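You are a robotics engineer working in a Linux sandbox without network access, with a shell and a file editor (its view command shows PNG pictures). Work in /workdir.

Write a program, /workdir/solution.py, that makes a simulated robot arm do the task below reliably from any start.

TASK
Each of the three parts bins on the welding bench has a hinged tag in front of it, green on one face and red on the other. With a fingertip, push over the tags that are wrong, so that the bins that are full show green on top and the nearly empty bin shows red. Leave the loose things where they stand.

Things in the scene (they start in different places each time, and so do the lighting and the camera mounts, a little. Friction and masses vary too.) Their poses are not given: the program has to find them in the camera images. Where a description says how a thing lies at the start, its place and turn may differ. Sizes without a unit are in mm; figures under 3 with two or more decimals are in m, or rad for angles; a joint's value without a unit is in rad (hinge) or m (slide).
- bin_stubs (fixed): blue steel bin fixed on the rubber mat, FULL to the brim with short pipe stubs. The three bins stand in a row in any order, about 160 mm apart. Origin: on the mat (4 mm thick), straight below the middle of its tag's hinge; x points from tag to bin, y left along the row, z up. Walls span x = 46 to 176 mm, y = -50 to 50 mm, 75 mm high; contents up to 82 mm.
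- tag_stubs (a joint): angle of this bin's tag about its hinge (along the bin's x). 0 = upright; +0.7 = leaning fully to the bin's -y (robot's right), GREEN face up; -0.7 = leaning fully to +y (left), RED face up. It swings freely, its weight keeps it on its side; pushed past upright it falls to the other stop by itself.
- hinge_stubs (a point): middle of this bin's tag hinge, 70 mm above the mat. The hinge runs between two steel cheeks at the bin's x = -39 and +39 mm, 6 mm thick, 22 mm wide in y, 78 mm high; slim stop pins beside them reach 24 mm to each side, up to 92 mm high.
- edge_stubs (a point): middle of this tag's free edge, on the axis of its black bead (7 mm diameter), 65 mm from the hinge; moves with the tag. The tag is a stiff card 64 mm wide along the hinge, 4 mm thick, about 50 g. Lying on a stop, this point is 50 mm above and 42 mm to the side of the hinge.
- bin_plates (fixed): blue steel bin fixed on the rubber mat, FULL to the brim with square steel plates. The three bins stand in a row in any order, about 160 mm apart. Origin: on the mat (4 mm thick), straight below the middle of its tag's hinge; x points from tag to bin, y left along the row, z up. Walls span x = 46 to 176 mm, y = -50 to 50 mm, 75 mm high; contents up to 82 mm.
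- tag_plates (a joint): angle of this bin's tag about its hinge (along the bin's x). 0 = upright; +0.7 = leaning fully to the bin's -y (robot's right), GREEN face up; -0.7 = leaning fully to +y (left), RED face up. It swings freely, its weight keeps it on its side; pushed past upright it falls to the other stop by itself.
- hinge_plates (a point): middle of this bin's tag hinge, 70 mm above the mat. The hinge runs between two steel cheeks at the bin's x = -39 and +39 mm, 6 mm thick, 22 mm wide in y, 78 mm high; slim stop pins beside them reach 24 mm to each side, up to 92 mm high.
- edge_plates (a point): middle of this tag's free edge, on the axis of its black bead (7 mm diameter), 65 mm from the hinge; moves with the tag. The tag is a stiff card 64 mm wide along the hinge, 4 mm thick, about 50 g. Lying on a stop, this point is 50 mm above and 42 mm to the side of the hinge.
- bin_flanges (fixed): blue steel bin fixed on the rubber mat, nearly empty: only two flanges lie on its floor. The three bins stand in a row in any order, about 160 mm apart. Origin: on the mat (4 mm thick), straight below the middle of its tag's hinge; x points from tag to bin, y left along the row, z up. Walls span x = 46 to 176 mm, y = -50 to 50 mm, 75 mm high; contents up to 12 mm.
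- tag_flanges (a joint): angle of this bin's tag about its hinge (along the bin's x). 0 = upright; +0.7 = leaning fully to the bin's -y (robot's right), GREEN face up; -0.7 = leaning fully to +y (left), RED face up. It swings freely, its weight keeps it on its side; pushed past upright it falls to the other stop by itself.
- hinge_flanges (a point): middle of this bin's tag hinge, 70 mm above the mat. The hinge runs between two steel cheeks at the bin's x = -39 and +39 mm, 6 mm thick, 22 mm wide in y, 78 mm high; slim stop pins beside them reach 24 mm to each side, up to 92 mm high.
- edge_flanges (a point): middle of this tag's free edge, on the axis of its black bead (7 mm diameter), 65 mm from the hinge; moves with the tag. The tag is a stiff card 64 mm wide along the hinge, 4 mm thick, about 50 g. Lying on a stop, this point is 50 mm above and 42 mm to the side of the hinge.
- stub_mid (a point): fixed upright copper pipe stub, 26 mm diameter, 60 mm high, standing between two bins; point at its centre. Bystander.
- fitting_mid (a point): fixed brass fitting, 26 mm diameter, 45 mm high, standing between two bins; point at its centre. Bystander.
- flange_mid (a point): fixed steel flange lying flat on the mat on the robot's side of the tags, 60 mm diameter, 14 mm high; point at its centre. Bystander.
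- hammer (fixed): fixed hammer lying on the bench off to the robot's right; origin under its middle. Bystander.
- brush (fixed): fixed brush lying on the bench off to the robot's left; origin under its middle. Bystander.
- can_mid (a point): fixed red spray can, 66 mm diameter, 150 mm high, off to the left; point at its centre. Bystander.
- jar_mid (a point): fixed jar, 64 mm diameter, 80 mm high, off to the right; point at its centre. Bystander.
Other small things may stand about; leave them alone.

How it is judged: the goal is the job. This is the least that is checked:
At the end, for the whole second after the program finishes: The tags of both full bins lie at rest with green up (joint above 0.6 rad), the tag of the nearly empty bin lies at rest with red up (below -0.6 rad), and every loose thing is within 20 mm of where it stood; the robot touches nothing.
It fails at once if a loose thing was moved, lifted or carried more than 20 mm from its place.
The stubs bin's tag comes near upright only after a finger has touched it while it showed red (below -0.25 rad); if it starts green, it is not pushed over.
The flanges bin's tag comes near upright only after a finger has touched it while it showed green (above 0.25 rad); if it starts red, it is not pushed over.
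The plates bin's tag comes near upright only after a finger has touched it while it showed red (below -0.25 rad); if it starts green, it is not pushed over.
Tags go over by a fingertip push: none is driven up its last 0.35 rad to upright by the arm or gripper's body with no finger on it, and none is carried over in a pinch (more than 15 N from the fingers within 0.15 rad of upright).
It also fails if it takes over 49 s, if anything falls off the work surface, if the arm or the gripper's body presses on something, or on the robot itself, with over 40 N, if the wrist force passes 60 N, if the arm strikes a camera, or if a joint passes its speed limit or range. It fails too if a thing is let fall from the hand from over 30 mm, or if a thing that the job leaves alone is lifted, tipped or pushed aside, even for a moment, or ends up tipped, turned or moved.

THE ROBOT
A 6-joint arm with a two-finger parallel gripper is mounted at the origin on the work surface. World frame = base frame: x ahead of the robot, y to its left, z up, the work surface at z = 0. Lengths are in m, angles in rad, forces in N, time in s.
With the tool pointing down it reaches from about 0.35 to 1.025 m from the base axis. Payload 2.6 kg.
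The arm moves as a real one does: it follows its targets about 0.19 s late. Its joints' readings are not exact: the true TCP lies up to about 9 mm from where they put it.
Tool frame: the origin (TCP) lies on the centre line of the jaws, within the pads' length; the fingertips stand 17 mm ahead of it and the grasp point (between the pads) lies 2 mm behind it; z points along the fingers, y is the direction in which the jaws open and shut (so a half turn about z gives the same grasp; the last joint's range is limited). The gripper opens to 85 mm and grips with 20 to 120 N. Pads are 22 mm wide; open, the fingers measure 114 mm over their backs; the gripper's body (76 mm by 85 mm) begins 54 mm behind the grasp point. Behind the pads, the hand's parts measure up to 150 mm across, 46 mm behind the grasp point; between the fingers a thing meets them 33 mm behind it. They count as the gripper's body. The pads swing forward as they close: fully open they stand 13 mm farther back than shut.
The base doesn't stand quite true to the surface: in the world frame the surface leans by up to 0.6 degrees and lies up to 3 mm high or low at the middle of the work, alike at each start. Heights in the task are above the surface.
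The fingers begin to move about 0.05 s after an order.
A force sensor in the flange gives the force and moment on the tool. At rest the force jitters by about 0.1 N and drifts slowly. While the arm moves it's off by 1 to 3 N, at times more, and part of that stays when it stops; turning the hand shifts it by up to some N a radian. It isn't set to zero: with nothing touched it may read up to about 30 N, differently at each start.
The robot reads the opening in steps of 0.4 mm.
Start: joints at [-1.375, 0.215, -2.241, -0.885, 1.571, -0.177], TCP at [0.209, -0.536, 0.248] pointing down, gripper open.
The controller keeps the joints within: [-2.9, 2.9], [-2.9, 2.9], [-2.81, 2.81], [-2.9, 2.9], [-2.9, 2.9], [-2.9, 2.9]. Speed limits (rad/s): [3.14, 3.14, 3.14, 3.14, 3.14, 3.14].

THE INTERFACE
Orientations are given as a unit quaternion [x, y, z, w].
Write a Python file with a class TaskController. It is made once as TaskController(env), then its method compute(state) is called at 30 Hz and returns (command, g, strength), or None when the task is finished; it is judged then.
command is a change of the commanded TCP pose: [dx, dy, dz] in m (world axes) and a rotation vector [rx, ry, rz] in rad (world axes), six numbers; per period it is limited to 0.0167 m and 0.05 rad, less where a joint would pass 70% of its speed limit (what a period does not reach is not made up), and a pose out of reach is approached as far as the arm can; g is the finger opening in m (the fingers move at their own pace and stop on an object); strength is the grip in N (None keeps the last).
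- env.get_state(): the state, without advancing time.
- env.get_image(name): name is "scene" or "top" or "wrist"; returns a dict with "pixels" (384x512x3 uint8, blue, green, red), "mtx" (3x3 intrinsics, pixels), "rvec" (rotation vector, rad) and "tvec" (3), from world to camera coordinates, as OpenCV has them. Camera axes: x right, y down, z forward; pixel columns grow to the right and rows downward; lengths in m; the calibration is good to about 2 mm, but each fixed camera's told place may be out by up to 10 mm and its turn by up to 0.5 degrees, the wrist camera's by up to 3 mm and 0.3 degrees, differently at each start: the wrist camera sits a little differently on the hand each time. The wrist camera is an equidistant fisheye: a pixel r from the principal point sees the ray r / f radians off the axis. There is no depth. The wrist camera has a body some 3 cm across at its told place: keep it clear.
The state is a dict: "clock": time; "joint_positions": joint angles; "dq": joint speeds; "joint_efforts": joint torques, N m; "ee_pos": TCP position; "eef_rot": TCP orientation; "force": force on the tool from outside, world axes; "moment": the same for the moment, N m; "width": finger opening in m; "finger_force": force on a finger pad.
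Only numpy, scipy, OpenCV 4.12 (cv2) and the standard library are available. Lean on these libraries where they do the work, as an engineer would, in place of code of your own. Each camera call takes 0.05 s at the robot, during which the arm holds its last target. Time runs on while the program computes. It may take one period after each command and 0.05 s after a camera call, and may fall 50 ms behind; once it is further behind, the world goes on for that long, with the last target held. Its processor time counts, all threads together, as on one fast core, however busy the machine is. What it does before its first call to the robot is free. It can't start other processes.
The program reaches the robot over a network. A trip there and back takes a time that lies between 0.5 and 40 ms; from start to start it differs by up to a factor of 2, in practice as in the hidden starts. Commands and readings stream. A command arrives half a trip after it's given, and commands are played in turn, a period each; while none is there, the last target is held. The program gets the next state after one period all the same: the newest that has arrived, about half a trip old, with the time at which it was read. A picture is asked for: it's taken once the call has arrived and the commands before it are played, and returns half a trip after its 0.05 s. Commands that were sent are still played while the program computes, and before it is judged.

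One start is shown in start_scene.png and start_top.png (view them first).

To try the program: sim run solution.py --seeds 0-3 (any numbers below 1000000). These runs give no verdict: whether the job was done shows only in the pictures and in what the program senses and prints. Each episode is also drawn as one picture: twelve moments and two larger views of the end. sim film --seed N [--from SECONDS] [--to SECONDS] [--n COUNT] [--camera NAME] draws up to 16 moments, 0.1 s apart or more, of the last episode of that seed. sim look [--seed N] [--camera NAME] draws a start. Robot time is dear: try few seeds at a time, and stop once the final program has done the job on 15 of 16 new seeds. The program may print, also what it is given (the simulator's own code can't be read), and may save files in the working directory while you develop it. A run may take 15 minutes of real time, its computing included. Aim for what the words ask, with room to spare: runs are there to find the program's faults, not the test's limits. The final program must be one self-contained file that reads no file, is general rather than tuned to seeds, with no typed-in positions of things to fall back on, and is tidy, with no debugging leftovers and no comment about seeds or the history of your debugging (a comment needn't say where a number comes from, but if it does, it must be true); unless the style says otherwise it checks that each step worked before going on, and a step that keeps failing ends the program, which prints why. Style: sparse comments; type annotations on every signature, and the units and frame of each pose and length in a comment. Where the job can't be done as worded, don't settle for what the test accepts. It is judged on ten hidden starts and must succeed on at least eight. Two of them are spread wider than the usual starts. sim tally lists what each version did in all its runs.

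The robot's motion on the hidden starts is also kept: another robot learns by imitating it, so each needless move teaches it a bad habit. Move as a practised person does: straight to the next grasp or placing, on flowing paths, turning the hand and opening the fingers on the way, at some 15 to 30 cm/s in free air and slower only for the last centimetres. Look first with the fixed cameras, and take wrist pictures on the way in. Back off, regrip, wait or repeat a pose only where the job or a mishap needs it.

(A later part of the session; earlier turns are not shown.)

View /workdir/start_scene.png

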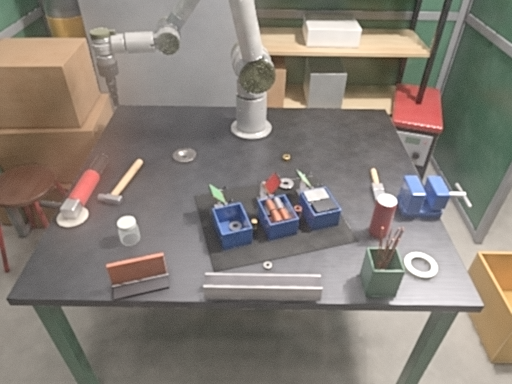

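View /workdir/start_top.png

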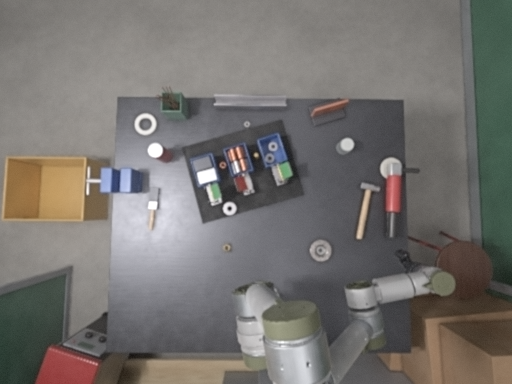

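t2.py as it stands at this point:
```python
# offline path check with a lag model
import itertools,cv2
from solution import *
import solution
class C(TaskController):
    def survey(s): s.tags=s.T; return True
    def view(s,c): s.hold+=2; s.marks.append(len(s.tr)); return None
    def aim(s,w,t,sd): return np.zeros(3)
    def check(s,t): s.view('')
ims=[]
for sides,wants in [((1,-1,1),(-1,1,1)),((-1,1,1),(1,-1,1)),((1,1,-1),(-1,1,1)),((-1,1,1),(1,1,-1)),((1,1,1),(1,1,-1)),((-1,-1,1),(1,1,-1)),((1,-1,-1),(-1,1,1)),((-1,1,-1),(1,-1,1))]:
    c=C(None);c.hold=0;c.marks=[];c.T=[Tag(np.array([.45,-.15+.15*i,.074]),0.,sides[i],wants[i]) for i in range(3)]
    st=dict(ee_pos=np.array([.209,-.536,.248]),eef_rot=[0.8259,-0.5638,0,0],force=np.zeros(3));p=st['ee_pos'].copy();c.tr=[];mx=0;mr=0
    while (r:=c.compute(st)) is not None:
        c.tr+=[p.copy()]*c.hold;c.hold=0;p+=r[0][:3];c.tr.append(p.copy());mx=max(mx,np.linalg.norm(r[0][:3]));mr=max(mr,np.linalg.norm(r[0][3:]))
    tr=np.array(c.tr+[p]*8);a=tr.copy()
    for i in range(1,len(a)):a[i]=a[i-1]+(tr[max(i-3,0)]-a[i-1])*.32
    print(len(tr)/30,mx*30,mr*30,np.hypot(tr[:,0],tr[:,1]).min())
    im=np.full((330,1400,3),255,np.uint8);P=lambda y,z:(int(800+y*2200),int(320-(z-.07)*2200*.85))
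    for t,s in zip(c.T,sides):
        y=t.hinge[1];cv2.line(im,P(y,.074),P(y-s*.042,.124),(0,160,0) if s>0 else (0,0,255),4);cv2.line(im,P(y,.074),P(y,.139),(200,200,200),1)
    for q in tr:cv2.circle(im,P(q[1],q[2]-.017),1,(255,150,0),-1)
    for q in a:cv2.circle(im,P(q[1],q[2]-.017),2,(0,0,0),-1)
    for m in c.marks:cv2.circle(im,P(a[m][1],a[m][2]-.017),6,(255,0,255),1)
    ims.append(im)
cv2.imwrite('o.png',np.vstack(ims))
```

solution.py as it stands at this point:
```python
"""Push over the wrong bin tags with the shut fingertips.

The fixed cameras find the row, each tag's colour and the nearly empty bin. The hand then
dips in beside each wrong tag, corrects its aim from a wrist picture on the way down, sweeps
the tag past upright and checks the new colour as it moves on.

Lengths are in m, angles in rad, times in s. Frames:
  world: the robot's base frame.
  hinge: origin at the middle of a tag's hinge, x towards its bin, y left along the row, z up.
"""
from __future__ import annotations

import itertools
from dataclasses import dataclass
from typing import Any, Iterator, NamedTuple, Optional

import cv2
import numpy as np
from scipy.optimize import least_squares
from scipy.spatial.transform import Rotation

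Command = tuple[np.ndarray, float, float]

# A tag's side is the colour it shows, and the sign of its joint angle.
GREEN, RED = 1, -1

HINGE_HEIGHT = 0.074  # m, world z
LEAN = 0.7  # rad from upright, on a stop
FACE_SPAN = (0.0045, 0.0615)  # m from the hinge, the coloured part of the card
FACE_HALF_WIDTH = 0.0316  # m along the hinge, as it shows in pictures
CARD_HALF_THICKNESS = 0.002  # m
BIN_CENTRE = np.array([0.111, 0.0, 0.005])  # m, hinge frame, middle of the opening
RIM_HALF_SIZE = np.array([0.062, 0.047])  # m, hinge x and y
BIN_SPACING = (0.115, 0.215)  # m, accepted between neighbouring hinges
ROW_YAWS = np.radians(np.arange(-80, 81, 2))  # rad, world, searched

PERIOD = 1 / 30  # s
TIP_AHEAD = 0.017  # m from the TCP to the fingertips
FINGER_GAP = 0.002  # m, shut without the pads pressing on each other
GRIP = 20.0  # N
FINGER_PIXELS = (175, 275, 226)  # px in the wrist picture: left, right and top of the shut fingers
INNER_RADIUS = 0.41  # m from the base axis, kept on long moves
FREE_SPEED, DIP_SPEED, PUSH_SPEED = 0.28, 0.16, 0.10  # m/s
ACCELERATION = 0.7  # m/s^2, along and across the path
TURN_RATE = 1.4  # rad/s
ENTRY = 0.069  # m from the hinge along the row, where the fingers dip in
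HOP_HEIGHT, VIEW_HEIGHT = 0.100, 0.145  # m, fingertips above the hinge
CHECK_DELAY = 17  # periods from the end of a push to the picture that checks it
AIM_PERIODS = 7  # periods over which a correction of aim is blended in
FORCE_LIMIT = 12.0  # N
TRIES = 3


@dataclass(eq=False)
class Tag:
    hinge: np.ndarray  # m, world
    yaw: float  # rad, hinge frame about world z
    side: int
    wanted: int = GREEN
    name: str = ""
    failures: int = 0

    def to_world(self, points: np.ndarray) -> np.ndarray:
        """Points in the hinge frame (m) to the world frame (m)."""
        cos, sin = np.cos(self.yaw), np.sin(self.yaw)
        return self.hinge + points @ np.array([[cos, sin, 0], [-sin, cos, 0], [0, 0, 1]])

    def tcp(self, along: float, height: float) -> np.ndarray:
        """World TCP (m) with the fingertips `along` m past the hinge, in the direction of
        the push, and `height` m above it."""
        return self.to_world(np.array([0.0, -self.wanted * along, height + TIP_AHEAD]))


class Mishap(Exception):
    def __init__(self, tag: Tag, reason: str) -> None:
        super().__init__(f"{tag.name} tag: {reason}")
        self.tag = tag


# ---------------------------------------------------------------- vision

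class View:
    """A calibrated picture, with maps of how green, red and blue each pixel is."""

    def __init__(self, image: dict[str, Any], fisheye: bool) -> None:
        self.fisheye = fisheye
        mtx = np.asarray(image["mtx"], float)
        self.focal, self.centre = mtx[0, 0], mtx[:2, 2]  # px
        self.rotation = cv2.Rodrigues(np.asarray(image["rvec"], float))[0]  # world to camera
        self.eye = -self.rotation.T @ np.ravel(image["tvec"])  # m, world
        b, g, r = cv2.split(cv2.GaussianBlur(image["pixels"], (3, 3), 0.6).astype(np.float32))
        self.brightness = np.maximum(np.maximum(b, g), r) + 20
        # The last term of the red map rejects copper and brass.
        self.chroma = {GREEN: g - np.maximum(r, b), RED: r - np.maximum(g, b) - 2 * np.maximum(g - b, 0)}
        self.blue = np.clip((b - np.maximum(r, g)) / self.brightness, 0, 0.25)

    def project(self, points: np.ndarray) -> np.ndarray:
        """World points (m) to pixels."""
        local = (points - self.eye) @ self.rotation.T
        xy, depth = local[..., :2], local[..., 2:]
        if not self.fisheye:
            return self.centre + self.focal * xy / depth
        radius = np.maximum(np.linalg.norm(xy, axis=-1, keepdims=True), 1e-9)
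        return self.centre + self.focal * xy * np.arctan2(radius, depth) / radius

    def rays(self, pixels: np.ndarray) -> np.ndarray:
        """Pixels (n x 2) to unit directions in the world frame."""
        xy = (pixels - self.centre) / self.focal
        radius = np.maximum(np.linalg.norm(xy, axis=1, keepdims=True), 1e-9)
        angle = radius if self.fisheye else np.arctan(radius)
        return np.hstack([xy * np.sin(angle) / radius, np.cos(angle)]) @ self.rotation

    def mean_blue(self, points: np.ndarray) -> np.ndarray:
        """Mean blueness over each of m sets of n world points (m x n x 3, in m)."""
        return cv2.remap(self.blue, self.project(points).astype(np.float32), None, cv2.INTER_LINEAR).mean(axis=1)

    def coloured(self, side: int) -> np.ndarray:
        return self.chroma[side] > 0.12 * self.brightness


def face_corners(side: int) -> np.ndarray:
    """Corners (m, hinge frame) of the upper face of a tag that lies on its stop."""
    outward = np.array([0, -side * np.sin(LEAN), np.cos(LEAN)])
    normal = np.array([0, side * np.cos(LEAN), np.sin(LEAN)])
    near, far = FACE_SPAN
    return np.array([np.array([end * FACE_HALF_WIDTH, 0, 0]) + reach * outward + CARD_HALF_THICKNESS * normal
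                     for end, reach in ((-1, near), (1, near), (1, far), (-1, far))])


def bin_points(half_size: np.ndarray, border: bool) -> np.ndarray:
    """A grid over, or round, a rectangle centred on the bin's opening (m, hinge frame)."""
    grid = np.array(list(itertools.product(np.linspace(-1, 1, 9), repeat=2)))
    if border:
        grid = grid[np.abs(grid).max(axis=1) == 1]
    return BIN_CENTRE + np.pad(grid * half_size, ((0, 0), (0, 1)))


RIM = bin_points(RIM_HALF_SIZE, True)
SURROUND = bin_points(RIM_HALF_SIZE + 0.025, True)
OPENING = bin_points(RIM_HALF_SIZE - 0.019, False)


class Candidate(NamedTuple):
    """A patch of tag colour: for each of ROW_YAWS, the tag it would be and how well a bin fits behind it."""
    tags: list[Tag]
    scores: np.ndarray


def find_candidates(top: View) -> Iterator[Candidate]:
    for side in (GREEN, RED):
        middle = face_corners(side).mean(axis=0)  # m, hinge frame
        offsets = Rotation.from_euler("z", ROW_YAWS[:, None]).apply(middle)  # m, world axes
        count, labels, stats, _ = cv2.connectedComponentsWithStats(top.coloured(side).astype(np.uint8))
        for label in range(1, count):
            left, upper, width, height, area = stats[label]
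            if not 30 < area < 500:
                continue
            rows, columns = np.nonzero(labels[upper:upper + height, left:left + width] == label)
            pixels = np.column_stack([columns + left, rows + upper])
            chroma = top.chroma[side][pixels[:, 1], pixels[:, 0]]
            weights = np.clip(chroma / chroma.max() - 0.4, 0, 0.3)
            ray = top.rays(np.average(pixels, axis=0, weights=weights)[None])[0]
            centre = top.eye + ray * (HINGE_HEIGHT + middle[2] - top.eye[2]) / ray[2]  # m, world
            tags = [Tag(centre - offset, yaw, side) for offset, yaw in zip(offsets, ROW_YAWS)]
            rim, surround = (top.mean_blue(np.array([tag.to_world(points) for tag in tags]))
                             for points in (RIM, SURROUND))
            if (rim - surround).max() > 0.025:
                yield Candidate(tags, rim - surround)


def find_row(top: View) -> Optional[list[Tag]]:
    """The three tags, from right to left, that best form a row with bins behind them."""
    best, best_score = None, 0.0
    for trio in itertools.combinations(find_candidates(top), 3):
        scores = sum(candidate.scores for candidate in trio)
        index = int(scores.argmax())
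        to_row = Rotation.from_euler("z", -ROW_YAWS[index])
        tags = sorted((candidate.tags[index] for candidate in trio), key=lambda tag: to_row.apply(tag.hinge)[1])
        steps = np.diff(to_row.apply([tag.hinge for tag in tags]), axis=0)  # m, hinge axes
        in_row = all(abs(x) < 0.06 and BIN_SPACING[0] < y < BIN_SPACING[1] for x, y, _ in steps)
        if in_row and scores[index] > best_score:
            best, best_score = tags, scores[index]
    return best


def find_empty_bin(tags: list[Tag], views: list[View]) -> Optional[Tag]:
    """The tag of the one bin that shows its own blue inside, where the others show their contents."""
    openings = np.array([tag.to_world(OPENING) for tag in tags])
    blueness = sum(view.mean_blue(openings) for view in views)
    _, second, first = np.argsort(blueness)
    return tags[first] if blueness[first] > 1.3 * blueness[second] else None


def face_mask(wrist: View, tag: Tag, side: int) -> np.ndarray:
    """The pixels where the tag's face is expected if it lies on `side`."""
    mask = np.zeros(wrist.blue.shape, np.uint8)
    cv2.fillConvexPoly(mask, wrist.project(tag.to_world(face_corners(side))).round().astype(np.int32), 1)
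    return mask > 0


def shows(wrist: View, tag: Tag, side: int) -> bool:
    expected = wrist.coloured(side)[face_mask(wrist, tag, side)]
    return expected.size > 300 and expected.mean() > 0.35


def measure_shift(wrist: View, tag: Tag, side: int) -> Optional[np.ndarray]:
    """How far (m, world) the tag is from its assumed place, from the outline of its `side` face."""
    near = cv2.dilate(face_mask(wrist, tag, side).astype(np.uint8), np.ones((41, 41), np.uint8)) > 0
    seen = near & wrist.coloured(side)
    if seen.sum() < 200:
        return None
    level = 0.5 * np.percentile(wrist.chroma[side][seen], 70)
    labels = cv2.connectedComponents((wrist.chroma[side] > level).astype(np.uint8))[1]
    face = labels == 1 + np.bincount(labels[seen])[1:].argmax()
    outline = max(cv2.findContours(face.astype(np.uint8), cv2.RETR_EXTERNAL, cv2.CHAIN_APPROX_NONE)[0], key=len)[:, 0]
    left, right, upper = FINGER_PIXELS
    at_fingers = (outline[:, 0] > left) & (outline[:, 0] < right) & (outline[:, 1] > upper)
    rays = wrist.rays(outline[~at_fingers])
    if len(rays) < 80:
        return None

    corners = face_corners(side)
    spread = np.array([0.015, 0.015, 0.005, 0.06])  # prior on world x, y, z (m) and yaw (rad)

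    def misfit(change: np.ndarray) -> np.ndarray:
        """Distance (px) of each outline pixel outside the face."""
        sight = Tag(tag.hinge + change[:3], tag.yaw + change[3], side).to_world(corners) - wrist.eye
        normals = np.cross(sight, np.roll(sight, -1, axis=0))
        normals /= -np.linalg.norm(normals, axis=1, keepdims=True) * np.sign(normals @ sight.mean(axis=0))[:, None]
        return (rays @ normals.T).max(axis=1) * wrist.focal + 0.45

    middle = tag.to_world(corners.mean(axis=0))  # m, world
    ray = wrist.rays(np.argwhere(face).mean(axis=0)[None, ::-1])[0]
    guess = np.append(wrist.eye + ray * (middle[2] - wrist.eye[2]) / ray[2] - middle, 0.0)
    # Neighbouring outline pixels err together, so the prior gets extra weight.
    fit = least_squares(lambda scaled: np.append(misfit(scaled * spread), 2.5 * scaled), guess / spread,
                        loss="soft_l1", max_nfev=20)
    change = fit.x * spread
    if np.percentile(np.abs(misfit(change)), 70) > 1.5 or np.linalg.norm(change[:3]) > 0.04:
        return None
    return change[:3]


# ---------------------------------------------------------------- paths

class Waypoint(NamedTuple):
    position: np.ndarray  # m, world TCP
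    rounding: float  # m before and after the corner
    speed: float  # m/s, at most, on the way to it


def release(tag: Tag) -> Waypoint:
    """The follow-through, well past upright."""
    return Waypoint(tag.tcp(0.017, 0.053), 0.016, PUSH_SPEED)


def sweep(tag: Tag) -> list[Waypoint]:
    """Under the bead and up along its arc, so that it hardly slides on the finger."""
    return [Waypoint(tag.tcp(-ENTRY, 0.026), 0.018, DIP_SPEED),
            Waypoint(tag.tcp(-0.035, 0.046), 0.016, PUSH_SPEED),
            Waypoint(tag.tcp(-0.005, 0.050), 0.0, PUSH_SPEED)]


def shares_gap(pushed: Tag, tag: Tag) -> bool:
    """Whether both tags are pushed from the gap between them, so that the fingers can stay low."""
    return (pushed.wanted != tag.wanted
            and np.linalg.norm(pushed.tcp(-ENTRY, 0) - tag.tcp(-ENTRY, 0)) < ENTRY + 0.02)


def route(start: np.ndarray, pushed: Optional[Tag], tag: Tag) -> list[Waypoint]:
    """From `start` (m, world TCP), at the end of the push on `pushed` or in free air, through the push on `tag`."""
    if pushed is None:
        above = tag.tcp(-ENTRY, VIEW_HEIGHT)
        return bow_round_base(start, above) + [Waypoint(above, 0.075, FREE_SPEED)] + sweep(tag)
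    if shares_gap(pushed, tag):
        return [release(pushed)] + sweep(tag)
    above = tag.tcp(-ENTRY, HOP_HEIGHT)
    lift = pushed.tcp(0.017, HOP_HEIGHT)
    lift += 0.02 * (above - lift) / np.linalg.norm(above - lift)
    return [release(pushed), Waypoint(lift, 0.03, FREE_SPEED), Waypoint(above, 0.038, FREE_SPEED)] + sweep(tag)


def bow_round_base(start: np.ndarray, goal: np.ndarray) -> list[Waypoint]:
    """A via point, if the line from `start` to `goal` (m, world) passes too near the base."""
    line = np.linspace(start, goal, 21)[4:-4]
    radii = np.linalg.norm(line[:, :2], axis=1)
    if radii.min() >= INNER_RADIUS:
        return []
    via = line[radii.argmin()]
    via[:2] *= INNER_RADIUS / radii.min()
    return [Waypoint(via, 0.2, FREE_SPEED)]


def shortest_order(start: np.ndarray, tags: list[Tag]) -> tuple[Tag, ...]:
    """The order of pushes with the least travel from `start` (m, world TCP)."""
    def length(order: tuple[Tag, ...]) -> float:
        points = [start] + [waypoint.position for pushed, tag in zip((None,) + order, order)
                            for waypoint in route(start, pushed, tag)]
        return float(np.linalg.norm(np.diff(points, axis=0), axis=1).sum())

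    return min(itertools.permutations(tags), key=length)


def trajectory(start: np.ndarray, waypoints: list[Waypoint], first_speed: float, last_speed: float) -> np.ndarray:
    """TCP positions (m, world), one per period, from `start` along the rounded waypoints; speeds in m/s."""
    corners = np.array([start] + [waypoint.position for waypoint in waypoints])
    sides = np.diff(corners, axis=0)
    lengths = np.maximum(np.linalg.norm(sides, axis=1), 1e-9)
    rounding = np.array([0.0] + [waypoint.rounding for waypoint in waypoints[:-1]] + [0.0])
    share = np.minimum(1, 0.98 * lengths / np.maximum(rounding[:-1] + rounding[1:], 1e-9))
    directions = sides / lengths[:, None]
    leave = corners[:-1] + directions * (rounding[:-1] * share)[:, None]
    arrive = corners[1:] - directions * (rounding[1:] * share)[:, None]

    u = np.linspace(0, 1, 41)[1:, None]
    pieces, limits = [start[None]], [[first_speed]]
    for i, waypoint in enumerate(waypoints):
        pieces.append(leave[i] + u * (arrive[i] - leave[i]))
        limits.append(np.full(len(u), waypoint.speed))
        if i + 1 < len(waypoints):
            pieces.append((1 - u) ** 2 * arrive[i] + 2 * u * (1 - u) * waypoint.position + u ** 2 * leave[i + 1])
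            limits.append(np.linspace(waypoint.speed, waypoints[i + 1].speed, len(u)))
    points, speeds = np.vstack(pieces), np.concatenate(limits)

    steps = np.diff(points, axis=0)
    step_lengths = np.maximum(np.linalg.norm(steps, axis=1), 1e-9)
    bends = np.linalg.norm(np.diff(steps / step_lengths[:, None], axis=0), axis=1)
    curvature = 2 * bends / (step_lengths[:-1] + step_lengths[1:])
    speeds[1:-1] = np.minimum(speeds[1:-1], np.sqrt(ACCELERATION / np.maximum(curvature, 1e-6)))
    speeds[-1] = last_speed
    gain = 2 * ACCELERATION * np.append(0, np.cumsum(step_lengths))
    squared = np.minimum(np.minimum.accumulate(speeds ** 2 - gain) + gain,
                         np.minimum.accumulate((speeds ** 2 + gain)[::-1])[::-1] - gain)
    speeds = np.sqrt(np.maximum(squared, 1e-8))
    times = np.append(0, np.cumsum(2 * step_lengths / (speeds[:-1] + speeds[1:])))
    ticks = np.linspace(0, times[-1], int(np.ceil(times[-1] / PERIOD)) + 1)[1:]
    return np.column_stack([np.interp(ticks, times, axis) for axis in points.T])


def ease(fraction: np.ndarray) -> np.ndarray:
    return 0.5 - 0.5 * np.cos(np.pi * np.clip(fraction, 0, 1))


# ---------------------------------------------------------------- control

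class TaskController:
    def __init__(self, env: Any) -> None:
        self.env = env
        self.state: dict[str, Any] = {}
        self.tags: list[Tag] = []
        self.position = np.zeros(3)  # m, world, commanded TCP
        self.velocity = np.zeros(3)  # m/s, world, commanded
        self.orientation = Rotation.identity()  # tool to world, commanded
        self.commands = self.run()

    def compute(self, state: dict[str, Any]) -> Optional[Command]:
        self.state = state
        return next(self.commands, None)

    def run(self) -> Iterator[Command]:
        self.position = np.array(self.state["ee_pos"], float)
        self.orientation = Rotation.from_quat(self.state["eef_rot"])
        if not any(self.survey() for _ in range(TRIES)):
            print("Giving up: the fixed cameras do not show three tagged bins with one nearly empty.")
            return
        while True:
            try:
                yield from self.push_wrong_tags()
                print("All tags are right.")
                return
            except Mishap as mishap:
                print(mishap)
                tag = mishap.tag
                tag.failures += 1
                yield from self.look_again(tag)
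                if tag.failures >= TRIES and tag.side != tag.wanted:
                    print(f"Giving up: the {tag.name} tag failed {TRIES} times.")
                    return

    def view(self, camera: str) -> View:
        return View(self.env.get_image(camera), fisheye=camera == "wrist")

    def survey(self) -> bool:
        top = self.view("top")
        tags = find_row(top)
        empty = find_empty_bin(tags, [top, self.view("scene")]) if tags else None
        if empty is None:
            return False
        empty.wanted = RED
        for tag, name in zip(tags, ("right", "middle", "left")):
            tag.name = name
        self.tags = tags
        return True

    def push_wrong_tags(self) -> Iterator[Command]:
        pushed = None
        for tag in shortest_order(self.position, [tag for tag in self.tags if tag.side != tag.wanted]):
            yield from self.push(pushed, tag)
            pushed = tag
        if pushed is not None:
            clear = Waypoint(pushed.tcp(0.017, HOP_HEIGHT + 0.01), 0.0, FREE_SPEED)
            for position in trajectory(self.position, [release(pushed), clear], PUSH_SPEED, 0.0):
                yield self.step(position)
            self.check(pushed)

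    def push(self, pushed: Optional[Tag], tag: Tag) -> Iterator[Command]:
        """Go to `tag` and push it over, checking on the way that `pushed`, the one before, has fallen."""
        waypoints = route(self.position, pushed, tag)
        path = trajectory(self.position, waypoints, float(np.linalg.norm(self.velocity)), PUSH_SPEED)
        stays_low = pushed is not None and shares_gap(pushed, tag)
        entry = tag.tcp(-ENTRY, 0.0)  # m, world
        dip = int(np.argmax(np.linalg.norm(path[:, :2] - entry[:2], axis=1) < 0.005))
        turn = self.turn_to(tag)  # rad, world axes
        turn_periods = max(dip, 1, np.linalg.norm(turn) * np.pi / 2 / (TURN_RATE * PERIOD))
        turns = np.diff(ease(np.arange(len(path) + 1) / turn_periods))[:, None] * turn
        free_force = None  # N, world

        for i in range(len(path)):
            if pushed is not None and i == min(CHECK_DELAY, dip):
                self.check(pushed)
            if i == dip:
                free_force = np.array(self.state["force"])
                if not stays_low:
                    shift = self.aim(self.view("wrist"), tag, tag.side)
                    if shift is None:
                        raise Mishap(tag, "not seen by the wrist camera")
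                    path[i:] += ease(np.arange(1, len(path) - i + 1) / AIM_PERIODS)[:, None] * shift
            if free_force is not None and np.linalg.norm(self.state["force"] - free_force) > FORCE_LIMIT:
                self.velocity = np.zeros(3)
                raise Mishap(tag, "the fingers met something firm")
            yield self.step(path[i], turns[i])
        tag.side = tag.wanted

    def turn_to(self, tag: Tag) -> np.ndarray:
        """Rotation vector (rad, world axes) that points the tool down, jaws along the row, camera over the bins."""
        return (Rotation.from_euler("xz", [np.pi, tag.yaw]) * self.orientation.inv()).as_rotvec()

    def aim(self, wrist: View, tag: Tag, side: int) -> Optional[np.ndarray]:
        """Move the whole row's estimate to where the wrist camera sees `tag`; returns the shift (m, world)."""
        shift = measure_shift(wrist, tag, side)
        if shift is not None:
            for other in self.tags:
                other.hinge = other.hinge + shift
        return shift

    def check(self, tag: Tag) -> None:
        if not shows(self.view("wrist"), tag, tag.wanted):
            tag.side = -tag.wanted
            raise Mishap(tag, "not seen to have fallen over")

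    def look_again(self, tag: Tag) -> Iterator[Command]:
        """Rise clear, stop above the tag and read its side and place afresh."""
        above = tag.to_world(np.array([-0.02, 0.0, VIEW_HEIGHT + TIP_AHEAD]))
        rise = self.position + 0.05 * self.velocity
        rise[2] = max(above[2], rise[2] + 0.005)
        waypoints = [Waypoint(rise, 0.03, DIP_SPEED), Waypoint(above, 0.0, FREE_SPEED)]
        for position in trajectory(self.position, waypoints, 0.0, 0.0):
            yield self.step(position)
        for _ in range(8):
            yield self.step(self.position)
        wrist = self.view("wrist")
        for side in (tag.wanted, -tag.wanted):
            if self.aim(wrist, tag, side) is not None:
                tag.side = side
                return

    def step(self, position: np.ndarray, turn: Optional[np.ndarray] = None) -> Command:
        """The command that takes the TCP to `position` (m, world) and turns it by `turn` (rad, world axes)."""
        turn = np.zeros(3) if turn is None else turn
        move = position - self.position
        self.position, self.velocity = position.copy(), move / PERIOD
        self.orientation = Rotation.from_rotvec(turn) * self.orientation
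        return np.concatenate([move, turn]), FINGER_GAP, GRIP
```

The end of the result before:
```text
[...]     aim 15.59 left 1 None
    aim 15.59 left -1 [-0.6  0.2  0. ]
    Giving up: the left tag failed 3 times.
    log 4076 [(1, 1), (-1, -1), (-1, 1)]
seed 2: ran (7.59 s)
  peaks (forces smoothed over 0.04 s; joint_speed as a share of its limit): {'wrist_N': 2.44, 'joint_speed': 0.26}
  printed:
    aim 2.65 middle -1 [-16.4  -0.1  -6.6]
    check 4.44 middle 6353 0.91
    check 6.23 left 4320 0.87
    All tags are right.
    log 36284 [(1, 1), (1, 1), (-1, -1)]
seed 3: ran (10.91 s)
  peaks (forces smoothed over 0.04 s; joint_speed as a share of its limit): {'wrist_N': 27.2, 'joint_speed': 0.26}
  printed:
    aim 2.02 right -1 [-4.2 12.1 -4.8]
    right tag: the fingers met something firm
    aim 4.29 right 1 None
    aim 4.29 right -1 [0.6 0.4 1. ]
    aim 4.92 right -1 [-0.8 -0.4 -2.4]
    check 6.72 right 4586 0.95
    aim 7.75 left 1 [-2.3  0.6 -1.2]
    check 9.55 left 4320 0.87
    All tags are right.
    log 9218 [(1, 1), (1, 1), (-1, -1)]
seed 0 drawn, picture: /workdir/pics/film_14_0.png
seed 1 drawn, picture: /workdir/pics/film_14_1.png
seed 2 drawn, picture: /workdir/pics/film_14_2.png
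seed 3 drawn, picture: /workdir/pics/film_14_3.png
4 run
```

```bash
cd /workdir; cat > t3.py <<'E'
import pickle,sys
from solution import *
np.set_printoptions(precision=1,suppress=True,linewidth=150)
n,k,t0,t1=sys.argv[1],int(sys.argv[2]),float(sys.argv[3]),float(sys.argv[4])
d=pickle.load(open(f'd/r{n}.pkl','rb'))
h,yaw,_,w=[p for p in d['pics'] if p[1]>t1-.5][0][3][k];R=Rotation.from_euler('z',-yaw);f0=None
for st,p in d['log']:
    if t0<st['clock']<t1:
        if f0 is None:f0=st['force'];m0=st['moment']
        print(round(st['clock'],2),(R.apply(p-h)-[0,0,.017])*1e3,(R.apply(st['ee_pos']-h)-[0,0,.017])*1e3,R.apply(st['force']-f0),round(st['finger_force'],2),st['width'])
E
python3 t3.py 3846 0 2.3 3.7; echo; python3 t3.py 36284 1 3.1 4.4; sim film --seed 0 --from 2.6 --to 3.7 --n 12 --camera wrist
```

View /workdir/pics/film_14_0.png

```text
2.32 [  0.  -69.   55.4] [  7.8 -74.3  99.6] [0. 0. 0.] 0.0 0.00198
2.35 [  0.  -69.   50.1] [  6.8 -73.1  93.5] [ 0.3 -0.7 -1.1] 0.0 0.00198
2.38 [  0. -69.  45.] [  5.9 -72.2  87.3] [-0.2 -0.9 -1.6] 0.0 0.00198
2.42 [  0.  -68.8  40.7] [  5.2 -71.6  81.4] [ 0.  -0.5 -1.3] 0.0 0.00198
2.45 [  0.  -68.2  37.2] [  4.8 -71.2  75.8] [-0.3 -0.1 -1.2] 0.0 0.00198
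2.48 [ -0.  -67.1  34.7] [  4.7 -70.9  70.3] [-0.1 -1.1 -1.2] 0.0 0.00198
2.52 [  0.  -65.6  33.1] [  4.5 -70.8  64.8] [-0. -1. -1.] 0.0 0.00198
2.55 [ -0.  -63.8  32.3] [  4.3 -70.6  59.5] [ 0.3 -1.  -1.3] 0.0 0.00198
2.58 [  0.  -61.5  32.1] [  4.  -70.3  54.5] [ 0.3 -0.9 -1.3] 0.0 0.00198
2.62 [  0.  -58.5  32.7] [  3.8 -69.8  50.1] [ 0.2 -1.1 -1.7] 0.0 0.00198
2.65 [ -0.  -55.3  34.1] [  3.5 -69.   46.4] [ 0.5 -1.1 -1.8] 0.0 0.00198
2.68 [  0.  -52.4  35.8] [  3.3 -68.   43.4] [ 0.  -1.4 -2. ] 0.0 0.00198
2.72 [  0.  -49.5  37.5] [  3.1 -66.5  41.2] [-0.  -0.6 -2.2] 0.0 0.00198
2.75 [  0.  -46.6  39.1] [  3.  -64.7  39.8] [ 0.1 -1.2 -1.9] 0.0 0.00198
2.78 [  0.  -43.6  40.7] [  2.8 -62.4  39. ] [ 0.8 -1.  -2.5] 0.0 0.00198
2.82 [  0.  -40.6  42.1] [  2.5 -59.9  38.9] [ 0.3 -1.2 -2. ] 0.0 0.00198
2.85 [ -0.  -37.6  43.4] [  2.6 -57.2  39.4] [ 0.2 -1.6 -0.3] 0.01 0.00198
2.88 [ -0.  -37.6  44.2] [  2.9 -55.7  40.1] [-4.4 -7.9  7.8] 5.49 0.00198
2.92 [ -0.  -37.6  45. ] [  2.9 -54.2  41.2] [ -6.3 -11.5   9.8] 6.71 0.00198
2.95 [ -0.  -37.6  46.8] [  3.  -52.2  42.7] [ -8.8 -13.5  15.2] 9.0 0.00198
2.98 [ -0.  -37.6  49.5] [  3.  -49.8  44.3] [ -9.9 -13.8  17.7] 9.65 0.00198
3.02 [ -0.  -37.6  53. ] [  3.1 -47.6  45.8] [-10.6 -13.9  18.9] 9.5 0.00198
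3.05 [ -0.  -37.6  57.2] [  2.9 -45.8  46.9] [ -8.4 -12.3  17.9] 8.99 0.00198
3.08 [ -0.  -37.6  62.2] [  2.8 -44.1  47.9] [-4.5 -9.3 14.1] 6.98 0.00198
3.12 [ -0.  -37.6  67.5] [  2.4 -42.4  49. ] [ 2.1 -5.8  7.3] 3.94 0.00198
3.15 [ -0.  -37.6  72.8] [  1.3 -40.5  49.8] [ 2.5 -0.6 -1.7] 0.14 0.00198
3.18 [ -0.  -37.6  78.1] [ -1.4 -38.9  50.3] [-0.8 -0.3 -3.3] 0.04 0.00198
3.22 [ -0.  -37.6  83.3] [ -2.6 -38.4  52.5] [-0.4 -0.9 -2.6] 0.03 0.00198
3.25 [ -0.  -37.6  88.6] [ -2.6 -38.2  56.3] [ 0.5 -1.1 -1.5] 0.0 0.00198
3.28 [ -0.  -37.6  93.9] [ -2.4 -38.   60.8] [ 0.1 -0.8 -1.6] 0.0 0.00198
3.32 [ -0.  -37.6  99.2] [ -2.2 -37.8  65.4] [ 0.8 -1.2 -1.7] 0.0 0.00198
3.35 [ -0.  -37.6 104.5] [ -2.1 -37.8  70.3] [ 0.2 -1.6 -1.2] 0.0 0.00198
3.38 [ -0.  -37.6 109.8] [ -1.9 -37.8  75.4] [ 0.1 -0.9 -1.8] 0.0 0.00198
3.42 [ -0.  -37.6 115.1] [ -1.8 -37.7  80.6] [-0.2 -1.  -1.2] 0.0 0.00198
3.45 [ -0.1 -37.3 120.5] [ -1.8 -37.7  85.8] [-0.1 -0.8 -0.8] 0.0 0.00198
3.48 [ -0.6 -36.5 125.8] [ -1.8 -37.7  91. ] [ 0.  -0.3 -1.5] 0.0 0.00198
3.52 [ -1.3 -35.1 130.4] [ -1.7 -37.6  96.2] [ 0.2 -0.5 -1.8] 0.0 0.00198
3.55 [ -2.2 -33.3 134.1] [ -1.8 -37.6 101.4] [ 0.6 -1.2 -1.8] 0.0 0.00198
3.58 [ -3.4 -31.1 137.3] [ -1.8 -37.5 106.7] [ 0.4 -1.2 -1.4] 0.0 0.00198
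3.62 [ -4.9 -28.3 139.9] [ -1.9 -37.2 112. ] [ 0.1 -1.5 -2. ] 0.0 0.00198
3.65 [ -6.6 -25.1 142. ] [ -2.1 -36.7 117.2] [-0.1 -1.1 -1.4] 0.0 0.00198
3.68 [ -8.7 -21.2 143.6] [ -2.4 -35.8 122.3] [ 0.5 -1.1 -0.7] 0.0 0.00198

3.11 [-0.  68.1 36.9] [ 4.9 71.2 75. ] [0. 0. 0.] 0.0 0.00198
3.14 [-0.  66.9 34.5] [ 4.4 71.  69.4] [ 0.5 -0.6  0.1] 0.0 0.00198
3.17 [ 0.  65.5 33. ] [ 4.1 70.8 64. ] [ 0.6 -0.4  0.2] 0.0 0.00198
3.21 [-0.  63.6 32.2] [ 3.7 70.6 58.8] [ 0.6 -0.6 -0.4] 0.0 0.00198
3.24 [-0.  61.2 32.1] [ 3.3 70.4 53.9] [ 1.  -0.5 -0.6] 0.0 0.00198
3.27 [ 0.  58.2 32.8] [ 2.7 70.2 49.6] [ 0.4 -0.2 -1.2] 0.0 0.00198
3.31 [-0.  55.  34.3] [ 2.1 69.9 46.1] [ 0.9 -0.1 -0.4] 0.0 0.00198
3.34 [-0.  52.1 35.9] [ 1.6 69.2 43.2] [ 0.9  0.7 -0.2] 0.0 0.00198
3.38 [-0.  49.3 37.6] [ 1.4 67.8 41.2] [ 0.3  0.4 -0.1] 0.0 0.00198
3.41 [-0.  46.4 39.3] [ 1.2 66.  39.9] [ 0.2  0.9 -0.4] 0.0 0.00198
3.44 [ 0.  43.4 40.8] [ 1.1 63.7 39.2] [ 0.2  0.5 -0.2] 0.0 0.00198
3.48 [-0.  40.4 42.2] [ 0.9 61.1 39.1] [-0.  0. -0.] 0.0 0.00198
3.51 [-0.  37.4 43.4] [ 0.9 58.5 39.2] [1.1 1.4 2.4] 0.56 0.00198
3.54 [-0.  34.3 44.6] [ 0.4 55.3 38.6] [1.  2.2 0.2] 0.35 0.00198
3.58 [-0.  31.1 45.6] [ 0.1 51.5 38.7] [ 0.   0.5 -0.9] 0.21 0.00198
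3.61 [-0.  27.9 46.4] [ 0.4 48.3 40. ] [-0.  -0.3 -0.6] 0.07 0.00198
3.64 [-0.  24.7 47.2] [ 1.  45.4 41.9] [0.3 0.1 0.4] 0.06 0.00198
3.67 [-0.  21.4 47.8] [ 1.5 42.3 43.6] [ 0.4 -0.4  0.2] 0.05 0.00198
3.71 [ 0.  18.1 48.2] [ 1.8 39.  45.1] [0.3 0.1 0.2] 0.05 0.00198
3.74 [ 0.  14.9 48.7] [ 1.9 35.7 46.2] [0.6 0.  0.1] 0.05 0.00198
3.77 [-0.  11.6 49.1] [ 1.8 32.4 47.1] [-0.3  0.4  0.3] 0.05 0.00198
3.81 [ 0.   8.3 49.6] [ 1.7 29.1 47.9] [-0.2  0.7  0.2] 0.03 0.00198
3.84 [ 0.  5. 50.] [ 1.7 25.7 48.7] [-0.   0.2  0.5] 0.03 0.00198
3.88 [-0.   1.8 50.4] [ 1.6 22.3 49.2] [0.2 0.3 0.4] 0.02 0.00198
3.91 [-0.  -1.5 50.9] [ 1.4 19.  49.6] [0.2 0.5 0.5] 0.02 0.00198
3.94 [-0.  -4.5 51.3] [ 1.2 15.6 49.9] [0.7 1.  0.2] 0.01 0.00198
3.98 [-0.  -6.8 51.5] [ 1.  12.1 50.1] [ 0.3  0.5 -0.1] 0.01 0.00198
4.01 [-0.  -8.3 51.6] [ 0.7  8.8 50.2] [ 0.8  0.9 -0.3] 0.0 0.00198
4.04 [-0.1 -9.1 51.5] [ 0.4  5.4 50.4] [ 1.2  0.2 -0.2] 0.0 0.00198
4.08 [-0.1 -9.  51.3] [ 0.1  2.2 50.5] [ 1.1  0.2 -0.2] 0.0 0.00198
4.11 [-0.1 -8.  50.9] [-0.1 -0.9 50.6] [ 0.2 -0.3 -0.3] 0.0 0.00198
4.14 [-0.2 -6.3 50.3] [-0.1 -3.4 51. ] [-0.1 -0.8 -0.2] 0.0 0.00198
4.17 [-0.2 -3.9 49.6] [ 0.1 -5.4 51.4] [-0.3 -0.9  0.1] 0.0 0.00198
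4.21 [-0.3 -0.7 48.8] [ 0.3 -6.8 51.7] [-0.1 -0.4  0.5] 0.0 0.00198
4.24 [-0.3  3.2 47.8] [ 0.4 -7.5 51.8] [ 0.3 -0.6 -0.1] 0.0 0.00198
4.28 [-0.4  7.9 46.5] [ 0.5 -7.6 51.9] [ 0.3 -0.3 -0.5] 0.0 0.00198
4.31 [-0.5 12.9 45.2] [ 0.8 -7.2 52.3] [ 0.4  0.2 -0.3] 0.0 0.00198
4.34 [-0.6 18.  43.9] [ 1.1 -6.6 52.8] [ 1.3 -1.   0.8] 0.0 0.00198
4.38 [-0.7 23.  42.6] [ 0.6 -5.  52.4] [ 0.6 -1.4  1.2] 0.0 0.00198
picture: /workdir/pics/part_0_0.png
```

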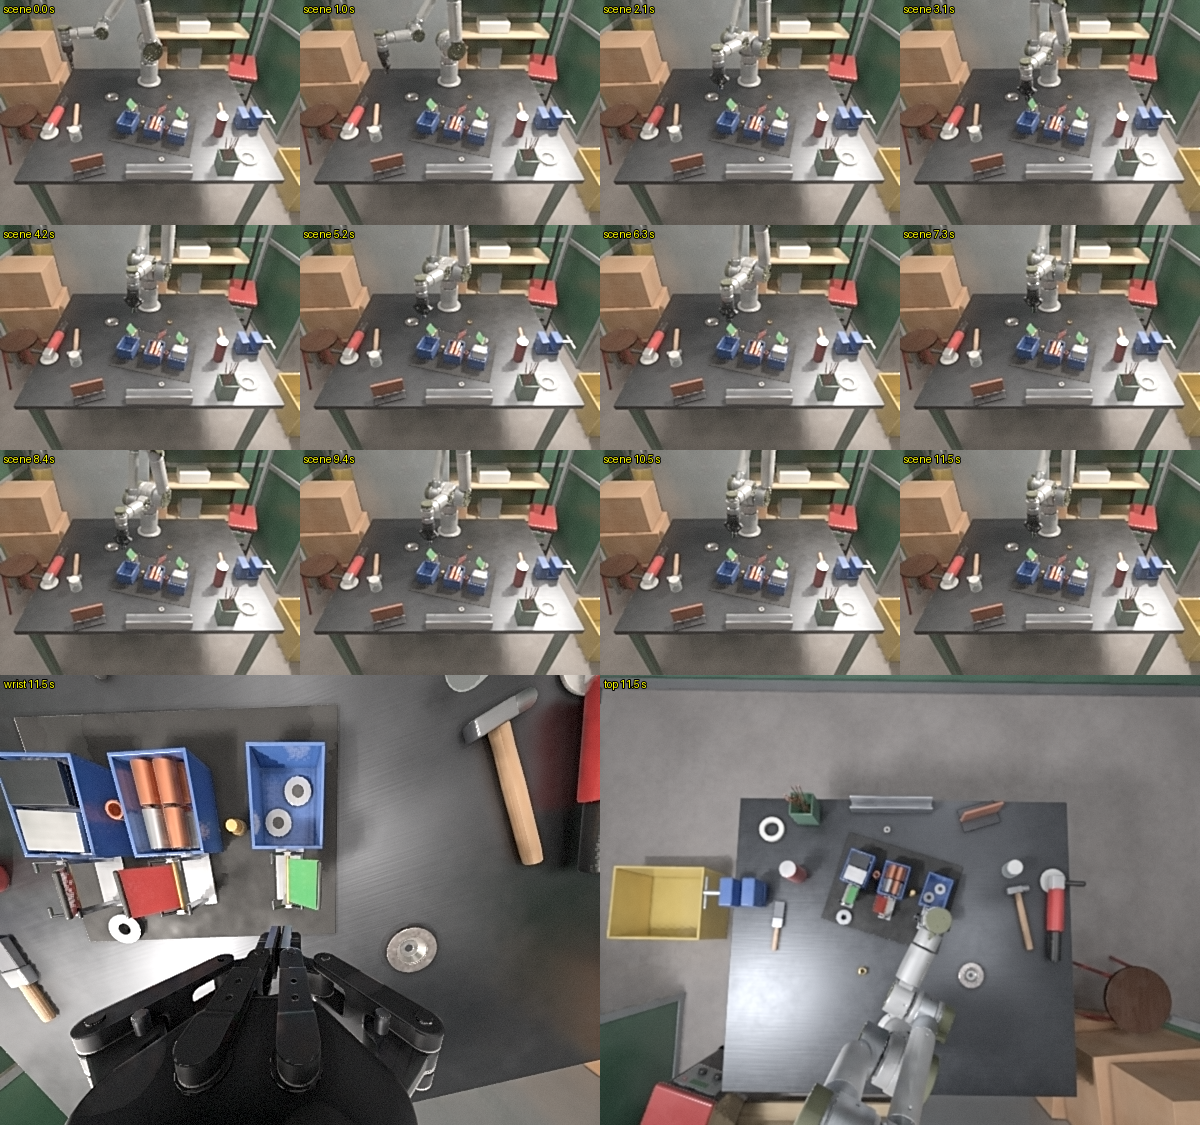

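```bash
cd /workdir; python3 - <<'E'
s=open('solution.py').read()
def rep(a,b):
    global s
    assert s.count(a)==1,a
    s=s.replace(a,b)
rep('''the tag past upright and checks the new colour as it moves on.
''','''the tag past upright and checks the new colour as it moves on. It pushes with the flat side of
the pads: the fingers' tapered backs would wedge the tag against its hinge.
''')
rep('TURN_RATE = 1.4  # rad/s\n','TURN_RATE = 1.4  # rad/s\nTURN_RAMP = 9  # periods\nWRIST_RANGE = 2.7  # rad, used of the last joint\'s range\n')
rep('ENTRY = 0.069','ENTRY = 0.073')
rep('CHECK_DELAY = 17','CHECK_DELAY = 12')
rep('''Waypoint(tag.tcp(-ENTRY, 0.026), 0.018, DIP_SPEED),
            Waypoint(tag.tcp(-0.035, 0.046), 0.016, PUSH_SPEED),''','''Waypoint(tag.tcp(-ENTRY, 0.019), 0.014, DIP_SPEED),
            Waypoint(tag.tcp(-0.039, 0.045), 0.014, PUSH_SPEED),''')
rep('''FINGER_PIXELS = (175, 275, 226)  # px in the wrist picture: left, right and top of the shut fingers
''','''HAND_PIXELS = np.array([(0, 384), (0, 305), (165, 262), (190, 226), (258, 226), (285, 262), (445, 325),
                        (445, 384)])  # px, outline of the shut hand in the wrist picture
''')
rep('''def shows(wrist: View, tag: Tag, side: int) -> bool:
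    expected = wrist.coloured(side)[face_mask(wrist, tag, side)]
    return expected.size > 300 and expected.mean() > 0.35
''','''def hand_mask(wrist: View) -> np.ndarray:
    return cv2.fillPoly(np.zeros(wrist.blue.shape, np.uint8), [HAND_PIXELS.astype(np.int32)], 1) > 0


def shows(wrist: View, tag: Tag, side: int) -> bool:
    expected = wrist.coloured(side)[face_mask(wrist, tag, side) & ~hand_mask(wrist)]
    return expected.size > 200 and expected.mean() > 0.3
''')
rep('''    left, right, upper = FINGER_PIXELS
    at_fingers = (outline[:, 0] > left) & (outline[:, 0] < right) & (outline[:, 1] > upper)
    rays = wrist.rays(outline[~at_fingers])
''','''    rays = wrist.rays(outline[~hand_mask(wrist)[outline[:, 1], outline[:, 0]]])
''')
rep('''    def tcp(self''','''    def leftward(self, points: np.ndarray) -> np.ndarray:
        """The hinge frame's y (m) of world points (m)."""
        return (points - self.hinge) @ np.array([-np.sin(self.yaw), np.cos(self.yaw), 0])

    def tcp(self''')
rep('''def ease(''','''def turn_steps(angle: float, periods: int) -> np.ndarray:
    """Split `angle` (rad) into even steps with soft ends, over `periods` periods or as many as it needs."""
    cruise = max(periods - TURN_RAMP, int(abs(angle) / (TURN_RATE * PERIOD)) + 1)
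    return np.convolve(np.full(cruise, angle / cruise), np.full(TURN_RAMP, 1 / TURN_RAMP))


def ease(''')
rep('''        self.orientation = Rotation.identity()  # tool to world, commanded
''','''        self.yaw = 0.0  # rad, commanded heading of the tool's x about world z
        self.push_yaw = 0.0  # rad, the same, for the pushes
''')
rep('''        self.orientation = Rotation.from_quat(self.state["eef_rot"])
''','''        tool_x = Rotation.from_quat(self.state["eef_rot"]).apply([1, 0, 0])
        self.yaw = float(np.arctan2(tool_x[1], tool_x[0]))
''')
rep('''            return
        while True:''','''            return
        self.push_yaw = self.choose_yaw()
        while True:''')
a=s.index('        waypoints = route(self.position, pushed, tag)');b=s.index('    def aim(')
s=s[:a]+'''        waypoints = route(self.position, pushed, tag)
        turn = self.push_yaw - self.yaw  # rad
        turn_time = max(abs(turn) / TURN_RATE, PERIOD)  # s
        cruise = max(float(np.linalg.norm(tag.tcp(-ENTRY, VIEW_HEIGHT) - self.position)) / turn_time, DIP_SPEED)  # m/s
        waypoints = [waypoint._replace(speed=min(waypoint.speed, cruise)) for waypoint in waypoints]
        path = trajectory(self.position, waypoints, float(np.linalg.norm(self.velocity)), PUSH_SPEED)
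        dip = int(np.argmax(np.linalg.norm((path - tag.tcp(-ENTRY, 0.0))[:, :2], axis=1) < 0.008))
        turns = np.append(turn_steps(turn, dip), np.zeros(len(path)))

        # The camera leads on the left, so it sees the face best while the hand is still to the right of the hinge.
        in_sight = tag.leftward(path) > (0.0 if tag.side == RED else -ENTRY - 0.008)
        stays_low = pushed is not None and shares_gap(pushed, tag)
        look = None if in_sight[0] or stays_low else int(in_sight.argmax())
        free_force = None  # N, world

        for i in range(len(path)):
            if pushed is not None and i == CHECK_DELAY:
                self.check(pushed)
            if i == look:
                shift = self.aim(self.view("wrist"), tag, tag.side)
                if shift is None:
                    raise Mishap(tag, "not seen by the wrist camera")
                path[i:] += ease(np.arange(1, len(path) - i + 1) / AIM_PERIODS)[:, None] * shift
            if i == dip:
                free_force = np.array(self.state["force"])
            if free_force is not None and np.linalg.norm(self.state["force"] - free_force) > FORCE_LIMIT:
                self.velocity = np.zeros(3)
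                raise Mishap(tag, "the fingers met something firm")
            yield self.step(path[i], turns[i])
        tag.side = tag.wanted

    def choose_yaw(self) -> float:
        """Tool heading (rad, world) with the jaws along the hinges and the camera on the left, or as
        near to that as the last joint allows."""
        x, y, _ = self.tags[0].to_world(np.array([0.0, -ENTRY, 0.0]))  # m, world
        swing = np.arctan2(y, x) - np.arctan2(self.position[1], self.position[0])
        most = self.yaw + swing + self.state["joint_positions"][5] + WRIST_RANGE
        return float(min(self.tags[0].yaw + np.pi / 2, most))

'''+s[b:]
a=s.index('    def step(')
s=s[:a]+'''    def step(self, position: np.ndarray, turn: float = 0.0) -> Command:
        """The command that takes the TCP to `position` (m, world) and turns it by `turn` (rad, about world z)."""
        move = position - self.position
        self.position, self.velocity = position.copy(), move / PERIOD
        self.yaw += turn
        return np.append(move, [0.0, 0.0, turn]), FINGER_GAP, GRIP
'''
rep("above = tag.to_world(np.array([-0.02, 0.0, VIEW_HEIGHT + TIP_AHEAD]))","above = tag.to_world(np.array([0.0, -0.05, VIEW_HEIGHT + TIP_AHEAD]))")
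open('solution.py','w').write(s)
E
sed -i 's/face_mask(w,t,t.wanted)\]/face_mask(w,t,t.wanted)\&~hand_mask(w)]/' wrap.txt
sed -i "s/force=np.zeros(3))/force=np.zeros(3),joint_positions=[0]*5+[-.177])/" t2.py; python3 t2.py
cat > t4.py <<'E'
import pickle,sys
from solution import *
rows=[]
for n in sys.argv[1:]:
    d=pickle.load(open(f'd/r{n}.pkl','rb'));ims=[]
    for c,t,im,tags in d['pics']:
        if c!='wrist':continue
        v=View(im,True);p=im['pixels'].copy()
        for h,y,s,w in tags: cv2.polylines(p,[v.project(Tag(h,y,s).to_world(face_corners(s))).round().astype(np.int32)],True,(0,255,255))
        cv2.polylines(p,[HAND_PIXELS.astype(np.int32)],True,(255,0,255));cv2.putText(p,f'{n} {t:.2f}',(5,20),0,.7,(0,255,255),2);ims.append(p)
    rows.append(np.hstack((ims+[ims[0]*0]*4)[:4]))
cv2.imwrite('o2.png',np.vstack(rows))
E
cat solution.py wrap.txt > dbg.py; sim run dbg.py --seeds 0-3
```

```text
All tags are right.
7.2 0.27933570288392134 1.3843841546264204 0.4500026642941081
All tags are right.
6.3 0.261737566623185 1.3843841546264204 0.4342159229871318
All tags are right.
7.733333333333333 0.2796945991046787 1.3843841546264204 0.4500126116912529
All tags are right.
7.433333333333334 0.27708337149365536 1.3843841546264204 0.4342159229871318
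All tags are right.
5.033333333333333 0.2793034405492446 1.1699021025012004 0.40417186754922596
All tags are right.
8.8 0.2793034405492446 1.1699021025012004 0.40417186754922596
All tags are right.
9.8 0.2796945991046787 1.3843841546264204 0.4500026642941081
All tags are right.
8.933333333333334 0.27933517782921413 1.3843841546264204 0.4342159229871318
seed 0: ran (8.31 s)
  peaks (forces smoothed over 0.04 s; joint_speed as a share of its limit): {'wrist_N': 2.17, 'joint_speed': 0.33}
  printed:
    aim 2.12 right 1 [-3.7  3.2 -0.7]
    check 3.95 right 2773 0.98
    aim 4.62 middle -1 [-4.8 -5.1 -2.9]
    check 6.94 middle 4302 0.99
    All tags are right.
    log 3846 [(-1, -1), (1, 1), (1, 1)]
seed 1: ran (8.52 s)
  peaks (forces smoothed over 0.04 s; joint_speed as a share of its limit): {'wrist_N': 2.33, 'joint_speed': 0.34}
  printed:
    aim 2.35 middle 1 [ 0.4 -7.6 -2.3]
    check 4.21 middle 2732 1.0
    aim 4.83 left -1 [-1.  -4.8 -0.7]
    check 7.16 left 4277 1.0
    All tags are right.
    log 4076 [(1, 1), (-1, -1), (1, 1)]
seed 2: ran (7.82 s)
  peaks (forces smoothed over 0.04 s; joint_speed as a share of its limit): {'wrist_N': 1.69, 'joint_speed': 0.22}
  printed:
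    aim 2.25 middle -1 [-14.3  -0.7  -7.1]
    check 4.44 middle 2094 0.94
    check 6.47 left 2622 0.96
    All tags are right.
    log 36284 [(1, 1), (1, 1), (-1, -1)]
seed 3: ran (8.48 s)
  peaks (forces smoothed over 0.04 s; joint_speed as a share of its limit): {'wrist_N': 1.48, 'joint_speed': 0.32}
  printed:
    aim 1.73 right -1 [-2.  13.  -2.3]
    check 3.96 right 2914 1.0
    aim 5.12 left 1 [-3.2 -1.4  1. ]
    check 7.12 left 2622 0.96
    All tags are right.
    log 9218 [(1, 1), (1, 1), (-1, -1)]
seed 0 drawn, picture: /workdir/pics/film_18_0.png
seed 1 drawn, picture: /workdir/pics/film_18_1.png
seed 2 drawn, picture: /workdir/pics/film_18_2.png
seed 3 drawn, picture: /workdir/pics/film_18_3.png
4 run
```

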